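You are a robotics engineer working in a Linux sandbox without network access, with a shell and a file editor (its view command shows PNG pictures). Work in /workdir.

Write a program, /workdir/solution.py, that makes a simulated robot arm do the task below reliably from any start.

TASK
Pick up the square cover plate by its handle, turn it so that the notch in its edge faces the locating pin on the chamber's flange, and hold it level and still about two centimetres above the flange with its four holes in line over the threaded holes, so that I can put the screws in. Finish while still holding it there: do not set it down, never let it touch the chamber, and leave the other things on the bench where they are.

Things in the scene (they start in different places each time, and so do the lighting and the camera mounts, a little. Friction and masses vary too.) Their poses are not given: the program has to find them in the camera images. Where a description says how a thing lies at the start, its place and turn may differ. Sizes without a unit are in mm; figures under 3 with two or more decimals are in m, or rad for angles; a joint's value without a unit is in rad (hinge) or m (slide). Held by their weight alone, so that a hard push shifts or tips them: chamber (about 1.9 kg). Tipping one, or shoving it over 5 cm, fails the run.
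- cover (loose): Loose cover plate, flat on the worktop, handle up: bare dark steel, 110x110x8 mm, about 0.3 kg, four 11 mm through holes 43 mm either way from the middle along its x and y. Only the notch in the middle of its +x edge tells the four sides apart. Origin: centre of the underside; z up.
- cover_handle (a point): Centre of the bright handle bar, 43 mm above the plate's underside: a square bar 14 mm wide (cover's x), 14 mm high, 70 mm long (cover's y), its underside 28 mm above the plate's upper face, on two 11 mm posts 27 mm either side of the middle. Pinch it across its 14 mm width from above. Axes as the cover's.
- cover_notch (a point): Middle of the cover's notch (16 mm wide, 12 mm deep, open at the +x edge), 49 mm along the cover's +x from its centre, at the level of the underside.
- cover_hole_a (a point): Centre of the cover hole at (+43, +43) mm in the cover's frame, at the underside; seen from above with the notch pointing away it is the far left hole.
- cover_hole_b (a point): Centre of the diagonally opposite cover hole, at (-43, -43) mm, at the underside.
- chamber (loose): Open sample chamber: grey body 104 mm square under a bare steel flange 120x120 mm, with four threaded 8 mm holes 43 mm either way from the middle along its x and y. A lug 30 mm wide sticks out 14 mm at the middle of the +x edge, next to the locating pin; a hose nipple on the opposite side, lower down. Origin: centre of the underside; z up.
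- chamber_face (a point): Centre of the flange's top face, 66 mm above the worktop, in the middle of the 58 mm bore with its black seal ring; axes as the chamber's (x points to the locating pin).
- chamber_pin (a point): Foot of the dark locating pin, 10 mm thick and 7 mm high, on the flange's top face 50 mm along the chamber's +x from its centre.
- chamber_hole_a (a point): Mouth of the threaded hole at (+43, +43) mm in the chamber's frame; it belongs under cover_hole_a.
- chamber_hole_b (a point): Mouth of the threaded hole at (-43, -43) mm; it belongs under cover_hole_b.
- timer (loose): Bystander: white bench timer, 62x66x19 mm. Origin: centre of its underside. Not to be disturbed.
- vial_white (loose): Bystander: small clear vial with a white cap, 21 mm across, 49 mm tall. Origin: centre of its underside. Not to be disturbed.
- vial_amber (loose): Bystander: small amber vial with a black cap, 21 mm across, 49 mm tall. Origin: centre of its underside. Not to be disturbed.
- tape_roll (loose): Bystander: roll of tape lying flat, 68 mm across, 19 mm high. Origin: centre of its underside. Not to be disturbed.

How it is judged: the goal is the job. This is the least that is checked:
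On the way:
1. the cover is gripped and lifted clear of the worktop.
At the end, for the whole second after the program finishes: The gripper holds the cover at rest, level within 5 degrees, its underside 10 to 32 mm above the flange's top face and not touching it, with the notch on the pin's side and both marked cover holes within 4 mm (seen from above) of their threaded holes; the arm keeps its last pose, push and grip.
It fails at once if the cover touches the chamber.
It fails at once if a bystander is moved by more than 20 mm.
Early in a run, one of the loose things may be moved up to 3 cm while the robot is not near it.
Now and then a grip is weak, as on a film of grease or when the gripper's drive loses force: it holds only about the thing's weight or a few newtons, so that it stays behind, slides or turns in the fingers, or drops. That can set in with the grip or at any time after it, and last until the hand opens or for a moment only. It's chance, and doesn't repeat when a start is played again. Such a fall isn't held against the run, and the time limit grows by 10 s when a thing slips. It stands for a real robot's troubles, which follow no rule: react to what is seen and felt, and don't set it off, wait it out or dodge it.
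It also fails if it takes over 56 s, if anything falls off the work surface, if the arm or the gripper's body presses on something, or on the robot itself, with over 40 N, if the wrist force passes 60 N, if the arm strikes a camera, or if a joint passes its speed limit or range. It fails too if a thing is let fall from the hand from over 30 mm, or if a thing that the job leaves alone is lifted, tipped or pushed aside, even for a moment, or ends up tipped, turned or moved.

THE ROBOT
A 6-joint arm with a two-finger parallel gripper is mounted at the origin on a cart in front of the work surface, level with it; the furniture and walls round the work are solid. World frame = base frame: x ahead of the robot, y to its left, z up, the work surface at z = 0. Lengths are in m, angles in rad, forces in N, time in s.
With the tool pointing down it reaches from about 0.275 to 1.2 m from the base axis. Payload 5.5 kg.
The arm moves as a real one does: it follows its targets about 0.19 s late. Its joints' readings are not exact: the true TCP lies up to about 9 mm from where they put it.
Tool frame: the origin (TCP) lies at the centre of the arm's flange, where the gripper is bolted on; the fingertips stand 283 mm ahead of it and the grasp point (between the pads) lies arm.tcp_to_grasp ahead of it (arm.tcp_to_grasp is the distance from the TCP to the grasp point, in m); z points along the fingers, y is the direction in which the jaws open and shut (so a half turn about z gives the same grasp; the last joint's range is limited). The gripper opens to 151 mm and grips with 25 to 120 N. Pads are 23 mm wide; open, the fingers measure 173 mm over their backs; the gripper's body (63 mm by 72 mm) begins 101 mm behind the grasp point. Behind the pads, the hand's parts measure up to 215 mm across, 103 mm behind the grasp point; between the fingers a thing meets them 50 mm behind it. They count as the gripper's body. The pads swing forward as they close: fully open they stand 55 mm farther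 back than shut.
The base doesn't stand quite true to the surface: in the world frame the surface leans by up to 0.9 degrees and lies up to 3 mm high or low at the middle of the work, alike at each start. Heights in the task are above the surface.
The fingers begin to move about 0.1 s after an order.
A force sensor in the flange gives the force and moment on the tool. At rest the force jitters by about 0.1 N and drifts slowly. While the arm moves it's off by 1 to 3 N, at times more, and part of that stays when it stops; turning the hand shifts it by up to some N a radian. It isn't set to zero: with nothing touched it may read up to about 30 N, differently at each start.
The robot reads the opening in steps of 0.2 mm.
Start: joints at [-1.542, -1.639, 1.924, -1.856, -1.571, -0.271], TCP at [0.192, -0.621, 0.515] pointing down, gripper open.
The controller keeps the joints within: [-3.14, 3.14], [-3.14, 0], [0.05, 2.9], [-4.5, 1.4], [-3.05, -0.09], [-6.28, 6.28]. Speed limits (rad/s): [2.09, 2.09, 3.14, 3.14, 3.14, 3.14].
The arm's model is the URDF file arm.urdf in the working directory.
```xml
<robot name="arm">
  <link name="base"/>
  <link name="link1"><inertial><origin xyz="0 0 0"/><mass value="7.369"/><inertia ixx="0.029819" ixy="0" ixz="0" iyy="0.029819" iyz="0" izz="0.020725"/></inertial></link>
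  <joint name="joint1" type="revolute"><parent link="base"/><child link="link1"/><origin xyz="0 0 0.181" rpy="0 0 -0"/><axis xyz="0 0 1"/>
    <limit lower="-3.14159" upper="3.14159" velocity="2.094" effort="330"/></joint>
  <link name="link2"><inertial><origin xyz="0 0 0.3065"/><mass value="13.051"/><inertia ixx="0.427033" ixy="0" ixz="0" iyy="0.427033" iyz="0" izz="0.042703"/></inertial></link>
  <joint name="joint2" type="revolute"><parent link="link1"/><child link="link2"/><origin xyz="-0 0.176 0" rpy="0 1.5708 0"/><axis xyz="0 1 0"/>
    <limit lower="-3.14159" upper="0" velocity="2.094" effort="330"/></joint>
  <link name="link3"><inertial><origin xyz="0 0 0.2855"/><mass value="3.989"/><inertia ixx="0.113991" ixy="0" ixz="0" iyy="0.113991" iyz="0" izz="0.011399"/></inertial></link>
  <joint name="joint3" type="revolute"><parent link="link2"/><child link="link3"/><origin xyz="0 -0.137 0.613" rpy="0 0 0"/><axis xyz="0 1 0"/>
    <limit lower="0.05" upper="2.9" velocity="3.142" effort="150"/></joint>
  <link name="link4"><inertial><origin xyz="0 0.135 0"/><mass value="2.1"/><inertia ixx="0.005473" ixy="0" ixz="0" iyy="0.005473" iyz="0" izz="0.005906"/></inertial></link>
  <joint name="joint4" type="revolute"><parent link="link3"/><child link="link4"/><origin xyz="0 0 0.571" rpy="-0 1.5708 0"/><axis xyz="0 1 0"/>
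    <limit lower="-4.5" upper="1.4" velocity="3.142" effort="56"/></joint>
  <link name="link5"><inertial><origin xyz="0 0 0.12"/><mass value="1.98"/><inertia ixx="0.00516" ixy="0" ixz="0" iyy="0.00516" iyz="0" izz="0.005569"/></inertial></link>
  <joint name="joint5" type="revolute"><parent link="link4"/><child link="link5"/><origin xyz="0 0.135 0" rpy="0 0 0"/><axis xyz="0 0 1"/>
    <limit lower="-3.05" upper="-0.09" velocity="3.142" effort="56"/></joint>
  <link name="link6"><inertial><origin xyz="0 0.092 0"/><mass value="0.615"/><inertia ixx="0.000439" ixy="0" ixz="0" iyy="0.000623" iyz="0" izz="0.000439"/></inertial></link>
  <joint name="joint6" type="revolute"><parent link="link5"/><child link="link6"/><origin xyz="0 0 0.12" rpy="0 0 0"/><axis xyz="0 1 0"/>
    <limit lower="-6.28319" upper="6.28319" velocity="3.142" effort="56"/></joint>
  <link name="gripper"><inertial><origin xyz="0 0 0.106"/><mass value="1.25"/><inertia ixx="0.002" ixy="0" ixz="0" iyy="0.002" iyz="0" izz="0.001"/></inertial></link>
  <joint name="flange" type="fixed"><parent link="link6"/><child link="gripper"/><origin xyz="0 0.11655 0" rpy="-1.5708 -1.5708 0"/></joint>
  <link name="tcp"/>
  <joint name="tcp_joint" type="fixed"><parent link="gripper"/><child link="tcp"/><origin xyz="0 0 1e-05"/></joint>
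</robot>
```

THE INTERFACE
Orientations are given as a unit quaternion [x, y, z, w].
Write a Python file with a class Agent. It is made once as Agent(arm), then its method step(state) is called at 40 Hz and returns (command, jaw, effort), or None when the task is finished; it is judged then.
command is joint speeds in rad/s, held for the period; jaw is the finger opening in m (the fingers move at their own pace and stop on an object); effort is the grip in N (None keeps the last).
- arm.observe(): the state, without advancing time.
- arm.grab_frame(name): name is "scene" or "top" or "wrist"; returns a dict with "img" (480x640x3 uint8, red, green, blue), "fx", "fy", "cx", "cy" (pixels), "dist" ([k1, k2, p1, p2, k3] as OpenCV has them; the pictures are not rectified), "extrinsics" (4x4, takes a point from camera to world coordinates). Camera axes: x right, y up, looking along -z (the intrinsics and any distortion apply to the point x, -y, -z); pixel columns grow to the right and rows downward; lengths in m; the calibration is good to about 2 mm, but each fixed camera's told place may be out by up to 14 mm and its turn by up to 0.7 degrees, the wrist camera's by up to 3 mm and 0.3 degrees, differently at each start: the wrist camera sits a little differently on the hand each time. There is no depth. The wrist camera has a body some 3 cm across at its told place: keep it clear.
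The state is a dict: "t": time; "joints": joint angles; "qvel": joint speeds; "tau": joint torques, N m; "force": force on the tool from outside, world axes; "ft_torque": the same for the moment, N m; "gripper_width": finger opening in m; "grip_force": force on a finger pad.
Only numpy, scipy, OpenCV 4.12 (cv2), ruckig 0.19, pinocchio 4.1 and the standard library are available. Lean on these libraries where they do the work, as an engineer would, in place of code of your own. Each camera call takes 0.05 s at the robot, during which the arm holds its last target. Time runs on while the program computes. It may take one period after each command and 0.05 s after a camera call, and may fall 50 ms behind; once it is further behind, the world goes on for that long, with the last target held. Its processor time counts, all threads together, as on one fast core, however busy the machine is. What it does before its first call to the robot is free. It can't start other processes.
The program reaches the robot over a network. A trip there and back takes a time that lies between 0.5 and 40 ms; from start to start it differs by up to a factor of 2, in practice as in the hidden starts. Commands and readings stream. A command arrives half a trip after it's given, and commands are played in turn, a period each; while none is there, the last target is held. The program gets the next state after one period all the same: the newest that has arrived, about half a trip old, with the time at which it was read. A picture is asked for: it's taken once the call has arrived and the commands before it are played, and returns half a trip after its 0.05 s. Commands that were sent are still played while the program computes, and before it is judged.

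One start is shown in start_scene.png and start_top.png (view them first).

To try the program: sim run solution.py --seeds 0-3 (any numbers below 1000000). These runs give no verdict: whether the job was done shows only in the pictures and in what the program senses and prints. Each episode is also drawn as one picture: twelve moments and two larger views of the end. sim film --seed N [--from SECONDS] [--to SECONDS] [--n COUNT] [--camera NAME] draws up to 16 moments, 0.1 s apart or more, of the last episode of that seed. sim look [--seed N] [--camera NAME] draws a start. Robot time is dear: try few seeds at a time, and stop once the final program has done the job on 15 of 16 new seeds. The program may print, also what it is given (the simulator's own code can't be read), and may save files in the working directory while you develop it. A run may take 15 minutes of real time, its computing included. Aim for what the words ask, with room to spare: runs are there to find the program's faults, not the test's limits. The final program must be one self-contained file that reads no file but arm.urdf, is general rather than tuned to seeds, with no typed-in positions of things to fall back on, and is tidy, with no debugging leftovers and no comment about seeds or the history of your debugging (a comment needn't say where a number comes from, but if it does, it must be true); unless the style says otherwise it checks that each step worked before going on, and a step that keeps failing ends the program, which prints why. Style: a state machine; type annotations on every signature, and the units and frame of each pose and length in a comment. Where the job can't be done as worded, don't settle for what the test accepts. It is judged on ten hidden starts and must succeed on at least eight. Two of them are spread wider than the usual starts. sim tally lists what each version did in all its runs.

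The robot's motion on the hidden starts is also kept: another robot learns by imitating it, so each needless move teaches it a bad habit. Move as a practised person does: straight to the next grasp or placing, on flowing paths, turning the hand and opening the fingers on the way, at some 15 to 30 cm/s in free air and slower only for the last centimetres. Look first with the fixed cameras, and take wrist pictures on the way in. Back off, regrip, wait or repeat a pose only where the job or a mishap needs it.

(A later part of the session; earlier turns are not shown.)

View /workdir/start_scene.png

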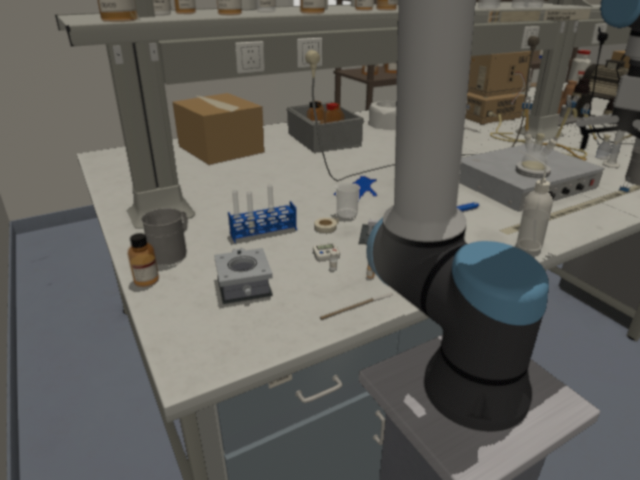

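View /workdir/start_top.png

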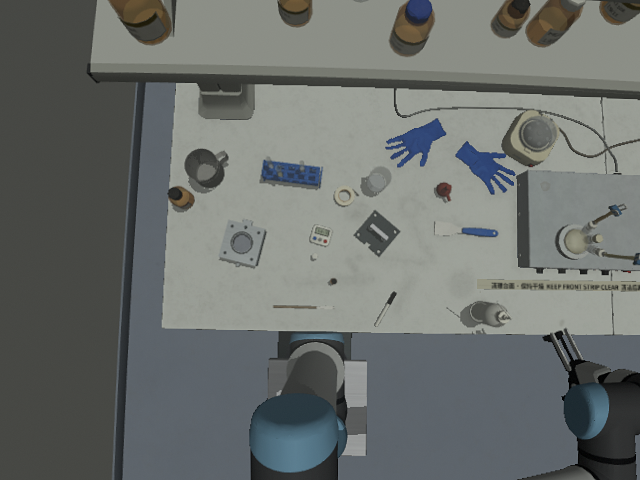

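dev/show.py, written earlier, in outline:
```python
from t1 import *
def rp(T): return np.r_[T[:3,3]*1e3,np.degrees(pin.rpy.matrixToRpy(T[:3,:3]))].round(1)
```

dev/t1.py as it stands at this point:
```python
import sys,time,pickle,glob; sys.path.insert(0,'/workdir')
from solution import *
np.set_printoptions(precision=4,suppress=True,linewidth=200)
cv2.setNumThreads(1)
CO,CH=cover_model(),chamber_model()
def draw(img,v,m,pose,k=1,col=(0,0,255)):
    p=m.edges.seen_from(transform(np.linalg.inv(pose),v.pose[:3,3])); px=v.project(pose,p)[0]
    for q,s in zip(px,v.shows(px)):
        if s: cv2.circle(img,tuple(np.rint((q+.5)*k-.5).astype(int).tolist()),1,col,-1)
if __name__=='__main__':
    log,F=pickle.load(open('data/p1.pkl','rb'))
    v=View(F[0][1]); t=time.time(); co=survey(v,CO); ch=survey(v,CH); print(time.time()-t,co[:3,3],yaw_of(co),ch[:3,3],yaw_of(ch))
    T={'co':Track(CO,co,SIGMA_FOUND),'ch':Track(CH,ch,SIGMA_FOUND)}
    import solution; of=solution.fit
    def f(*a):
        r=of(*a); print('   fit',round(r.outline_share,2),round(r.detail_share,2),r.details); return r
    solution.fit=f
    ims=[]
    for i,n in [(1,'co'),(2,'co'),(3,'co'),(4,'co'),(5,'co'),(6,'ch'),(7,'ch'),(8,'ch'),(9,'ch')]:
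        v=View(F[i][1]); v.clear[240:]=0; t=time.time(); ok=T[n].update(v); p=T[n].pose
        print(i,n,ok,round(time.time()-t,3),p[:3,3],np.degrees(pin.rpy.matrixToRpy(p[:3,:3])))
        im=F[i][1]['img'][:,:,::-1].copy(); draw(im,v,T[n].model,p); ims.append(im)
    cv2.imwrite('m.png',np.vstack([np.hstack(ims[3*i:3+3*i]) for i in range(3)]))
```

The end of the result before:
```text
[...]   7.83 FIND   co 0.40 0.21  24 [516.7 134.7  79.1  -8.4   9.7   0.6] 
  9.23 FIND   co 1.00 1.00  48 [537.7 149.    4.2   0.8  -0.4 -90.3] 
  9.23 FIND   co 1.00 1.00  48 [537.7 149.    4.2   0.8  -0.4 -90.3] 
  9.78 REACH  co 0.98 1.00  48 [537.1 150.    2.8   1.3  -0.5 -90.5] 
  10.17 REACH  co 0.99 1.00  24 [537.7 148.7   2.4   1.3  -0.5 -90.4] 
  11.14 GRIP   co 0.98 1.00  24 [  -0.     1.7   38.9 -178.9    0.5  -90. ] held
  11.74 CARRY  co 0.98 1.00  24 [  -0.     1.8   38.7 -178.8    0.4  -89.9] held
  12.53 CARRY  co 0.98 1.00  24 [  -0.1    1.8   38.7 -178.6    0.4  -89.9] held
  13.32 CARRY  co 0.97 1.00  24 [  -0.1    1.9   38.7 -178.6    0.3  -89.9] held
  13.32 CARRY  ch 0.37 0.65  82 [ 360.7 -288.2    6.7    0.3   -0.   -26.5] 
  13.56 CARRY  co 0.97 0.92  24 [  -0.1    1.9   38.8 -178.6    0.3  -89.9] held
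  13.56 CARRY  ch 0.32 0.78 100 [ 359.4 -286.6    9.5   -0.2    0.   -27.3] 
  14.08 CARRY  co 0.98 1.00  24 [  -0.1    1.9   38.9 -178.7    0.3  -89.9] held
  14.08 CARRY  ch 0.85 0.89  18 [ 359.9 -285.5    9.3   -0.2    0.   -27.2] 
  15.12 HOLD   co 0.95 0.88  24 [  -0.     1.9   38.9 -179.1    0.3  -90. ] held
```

```bash
cd /workdir; cat > dev/z.py <<'E'
from show import *
D=pickle.load(open(sorted(glob.glob('data/r_*'))[int(sys.argv[1])],'rb')); T=[]
for t in sys.argv[2:]:
    F=min(D['frames'][2:],key=lambda F:abs(F['st']['t']-float(t))); v=View(F['f']); f=F['fits'][-1]; m=CO if f[0]=='co' else CH
    px=v.project(f[2],m.edges.seen_from(transform(np.linalg.inv(f[2]),v.pose[:3,3])))[0]; c=np.clip(px.mean(0).astype(int)-105,0,[430,270]); k=3
    im=cv2.resize(F['f']['img'][c[1]:c[1]+210,c[0]:c[0]+210,::-1],None,fx=k,fy=k,interpolation=cv2.INTER_CUBIC)
    for q in px: cv2.circle(im,tuple(np.rint((q-c+.5)*k-.5).astype(int).tolist()),1,(0,0,255),-1)
    T.append(im)
while len(T)%3: T.append(T[0]*0)
cv2.imwrite('m.png',np.vstack([np.hstack(T[i:i+3]) for i in range(0,len(T),3)]))
E
python3 dev/z.py -1 3.66 4.03 4.42 13.32 13.56 14.08
```

View /workdir/m.png

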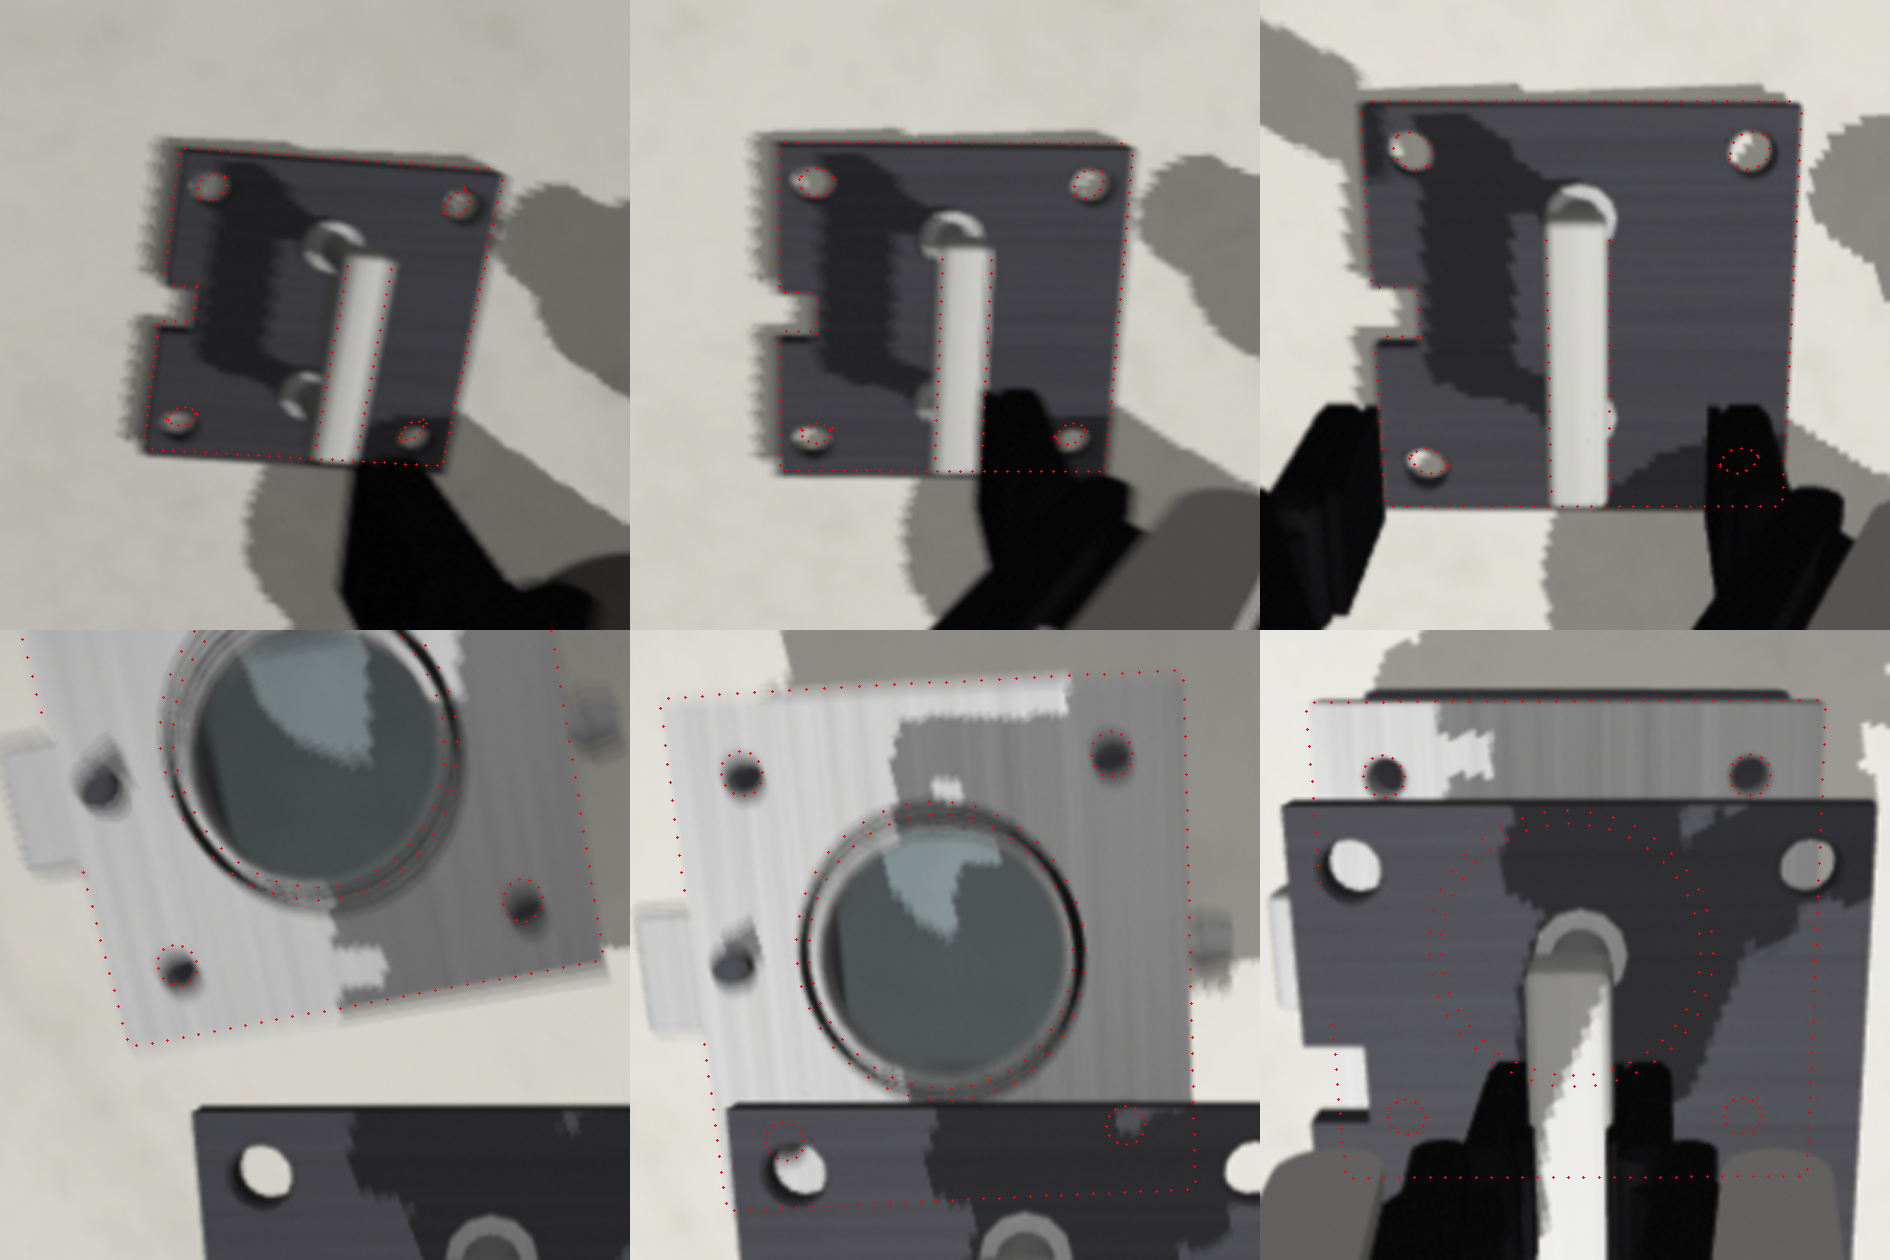

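```bash
cd /workdir; cat > dev/p2.py <<'E'
from t1 import *
for D in (.2,.3,.45,.65):
    s=np.array([.5,0,.04]); e=np.array([.5,D,.126]); h=.19; d=np.array([0,1.,0])
    via=[at_height(s,(s[2]+h)/2),at_height(s,h),at_height(e-.11*d,h),at_height(e,h)]
    m=Move(make_pose(s,DOWNWARD),via,make_pose(e,DOWNWARD)); off=D-m.points[:,1]
    print(D,round(m.length,3),[(o,round(m.length-m.stations[np.argmax(off<o)],3),round(m.points[np.argmax(off<o),2]-.106,3)) for o in (.17,.14,.085,.03,.022,.015)], 'rise at 10/25mm',[round(m.points[np.argmax(m.points[:,1]>x),2]-.04,3) for x in (.005,.01,.025)])
K=Kinematics(.2652); im=np.full((900,1400,3),255,np.uint8)
for j,p in enumerate(sorted(glob.glob('data/r_*'))[3:6]):
    L=pickle.load(open(p,'rb'))['log']; t=np.array([l[0]['t'] for l in L]); P=np.array([K.hand(l[0]['joints'])[:3,3] for l in L]); v=np.linalg.norm(np.diff(P,axis=0),axis=1)/np.diff(t)
    for y in (0,.15,.3): cv2.line(im,(0,int(290+300*j-y*800)),(1400,int(290+300*j-y*800)),(200,200,200))
    cv2.polylines(im,[np.c_[t[1:]*140,290+300*j-v*800].astype(np.int32)],False,(0,0,0)); cv2.polylines(im,[np.c_[t*140,290+300*j-P[:,2]*800].astype(np.int32)],False,(255,0,0))
cv2.imwrite('m.png',im)
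E
python3 dev/p2.py
```

View /workdir/m.png

```text
0.2 0.361 [(0.17, np.float64(0.208), np.float64(0.077)), (0.14, np.float64(0.177), np.float64(0.083)), (0.085, np.float64(0.122), np.float64(0.084)), (0.03, np.float64(0.066), np.float64(0.075)), (0.022, np.float64(0.057), np.float64(0.07)), (0.015, np.float64(0.048), np.float64(0.064))] rise at 10/25mm [np.float64(0.108), np.float64(0.123), np.float64(0.14)]
0.3 0.449 [(0.17, np.float64(0.207), np.float64(0.083)), (0.14, np.float64(0.176), np.float64(0.084)), (0.085, np.float64(0.122), np.float64(0.084)), (0.03, np.float64(0.065), np.float64(0.074)), (0.022, np.float64(0.056), np.float64(0.069)), (0.015, np.float64(0.047), np.float64(0.063))] rise at 10/25mm [np.float64(0.092), np.float64(0.107), np.float64(0.127)]
0.45 0.588 [(0.17, np.float64(0.206), np.float64(0.084)), (0.14, np.float64(0.176), np.float64(0.084)), (0.085, np.float64(0.12), np.float64(0.083)), (0.03, np.float64(0.065), np.float64(0.073)), (0.022, np.float64(0.056), np.float64(0.068)), (0.015, np.float64(0.046), np.float64(0.063))] rise at 10/25mm [np.float64(0.08), np.float64(0.094), np.float64(0.114)]
0.65 0.778 [(0.17, np.float64(0.205), np.float64(0.084)), (0.14, np.float64(0.175), np.float64(0.084)), (0.085, np.float64(0.12), np.float64(0.082)), (0.03, np.float64(0.064), np.float64(0.072)), (0.022, np.float64(0.055), np.float64(0.067)), (0.015, np.float64(0.045), np.float64(0.062))] rise at 10/25mm [np.float64(0.071), np.float64(0.084), np.float64(0.104)]
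```

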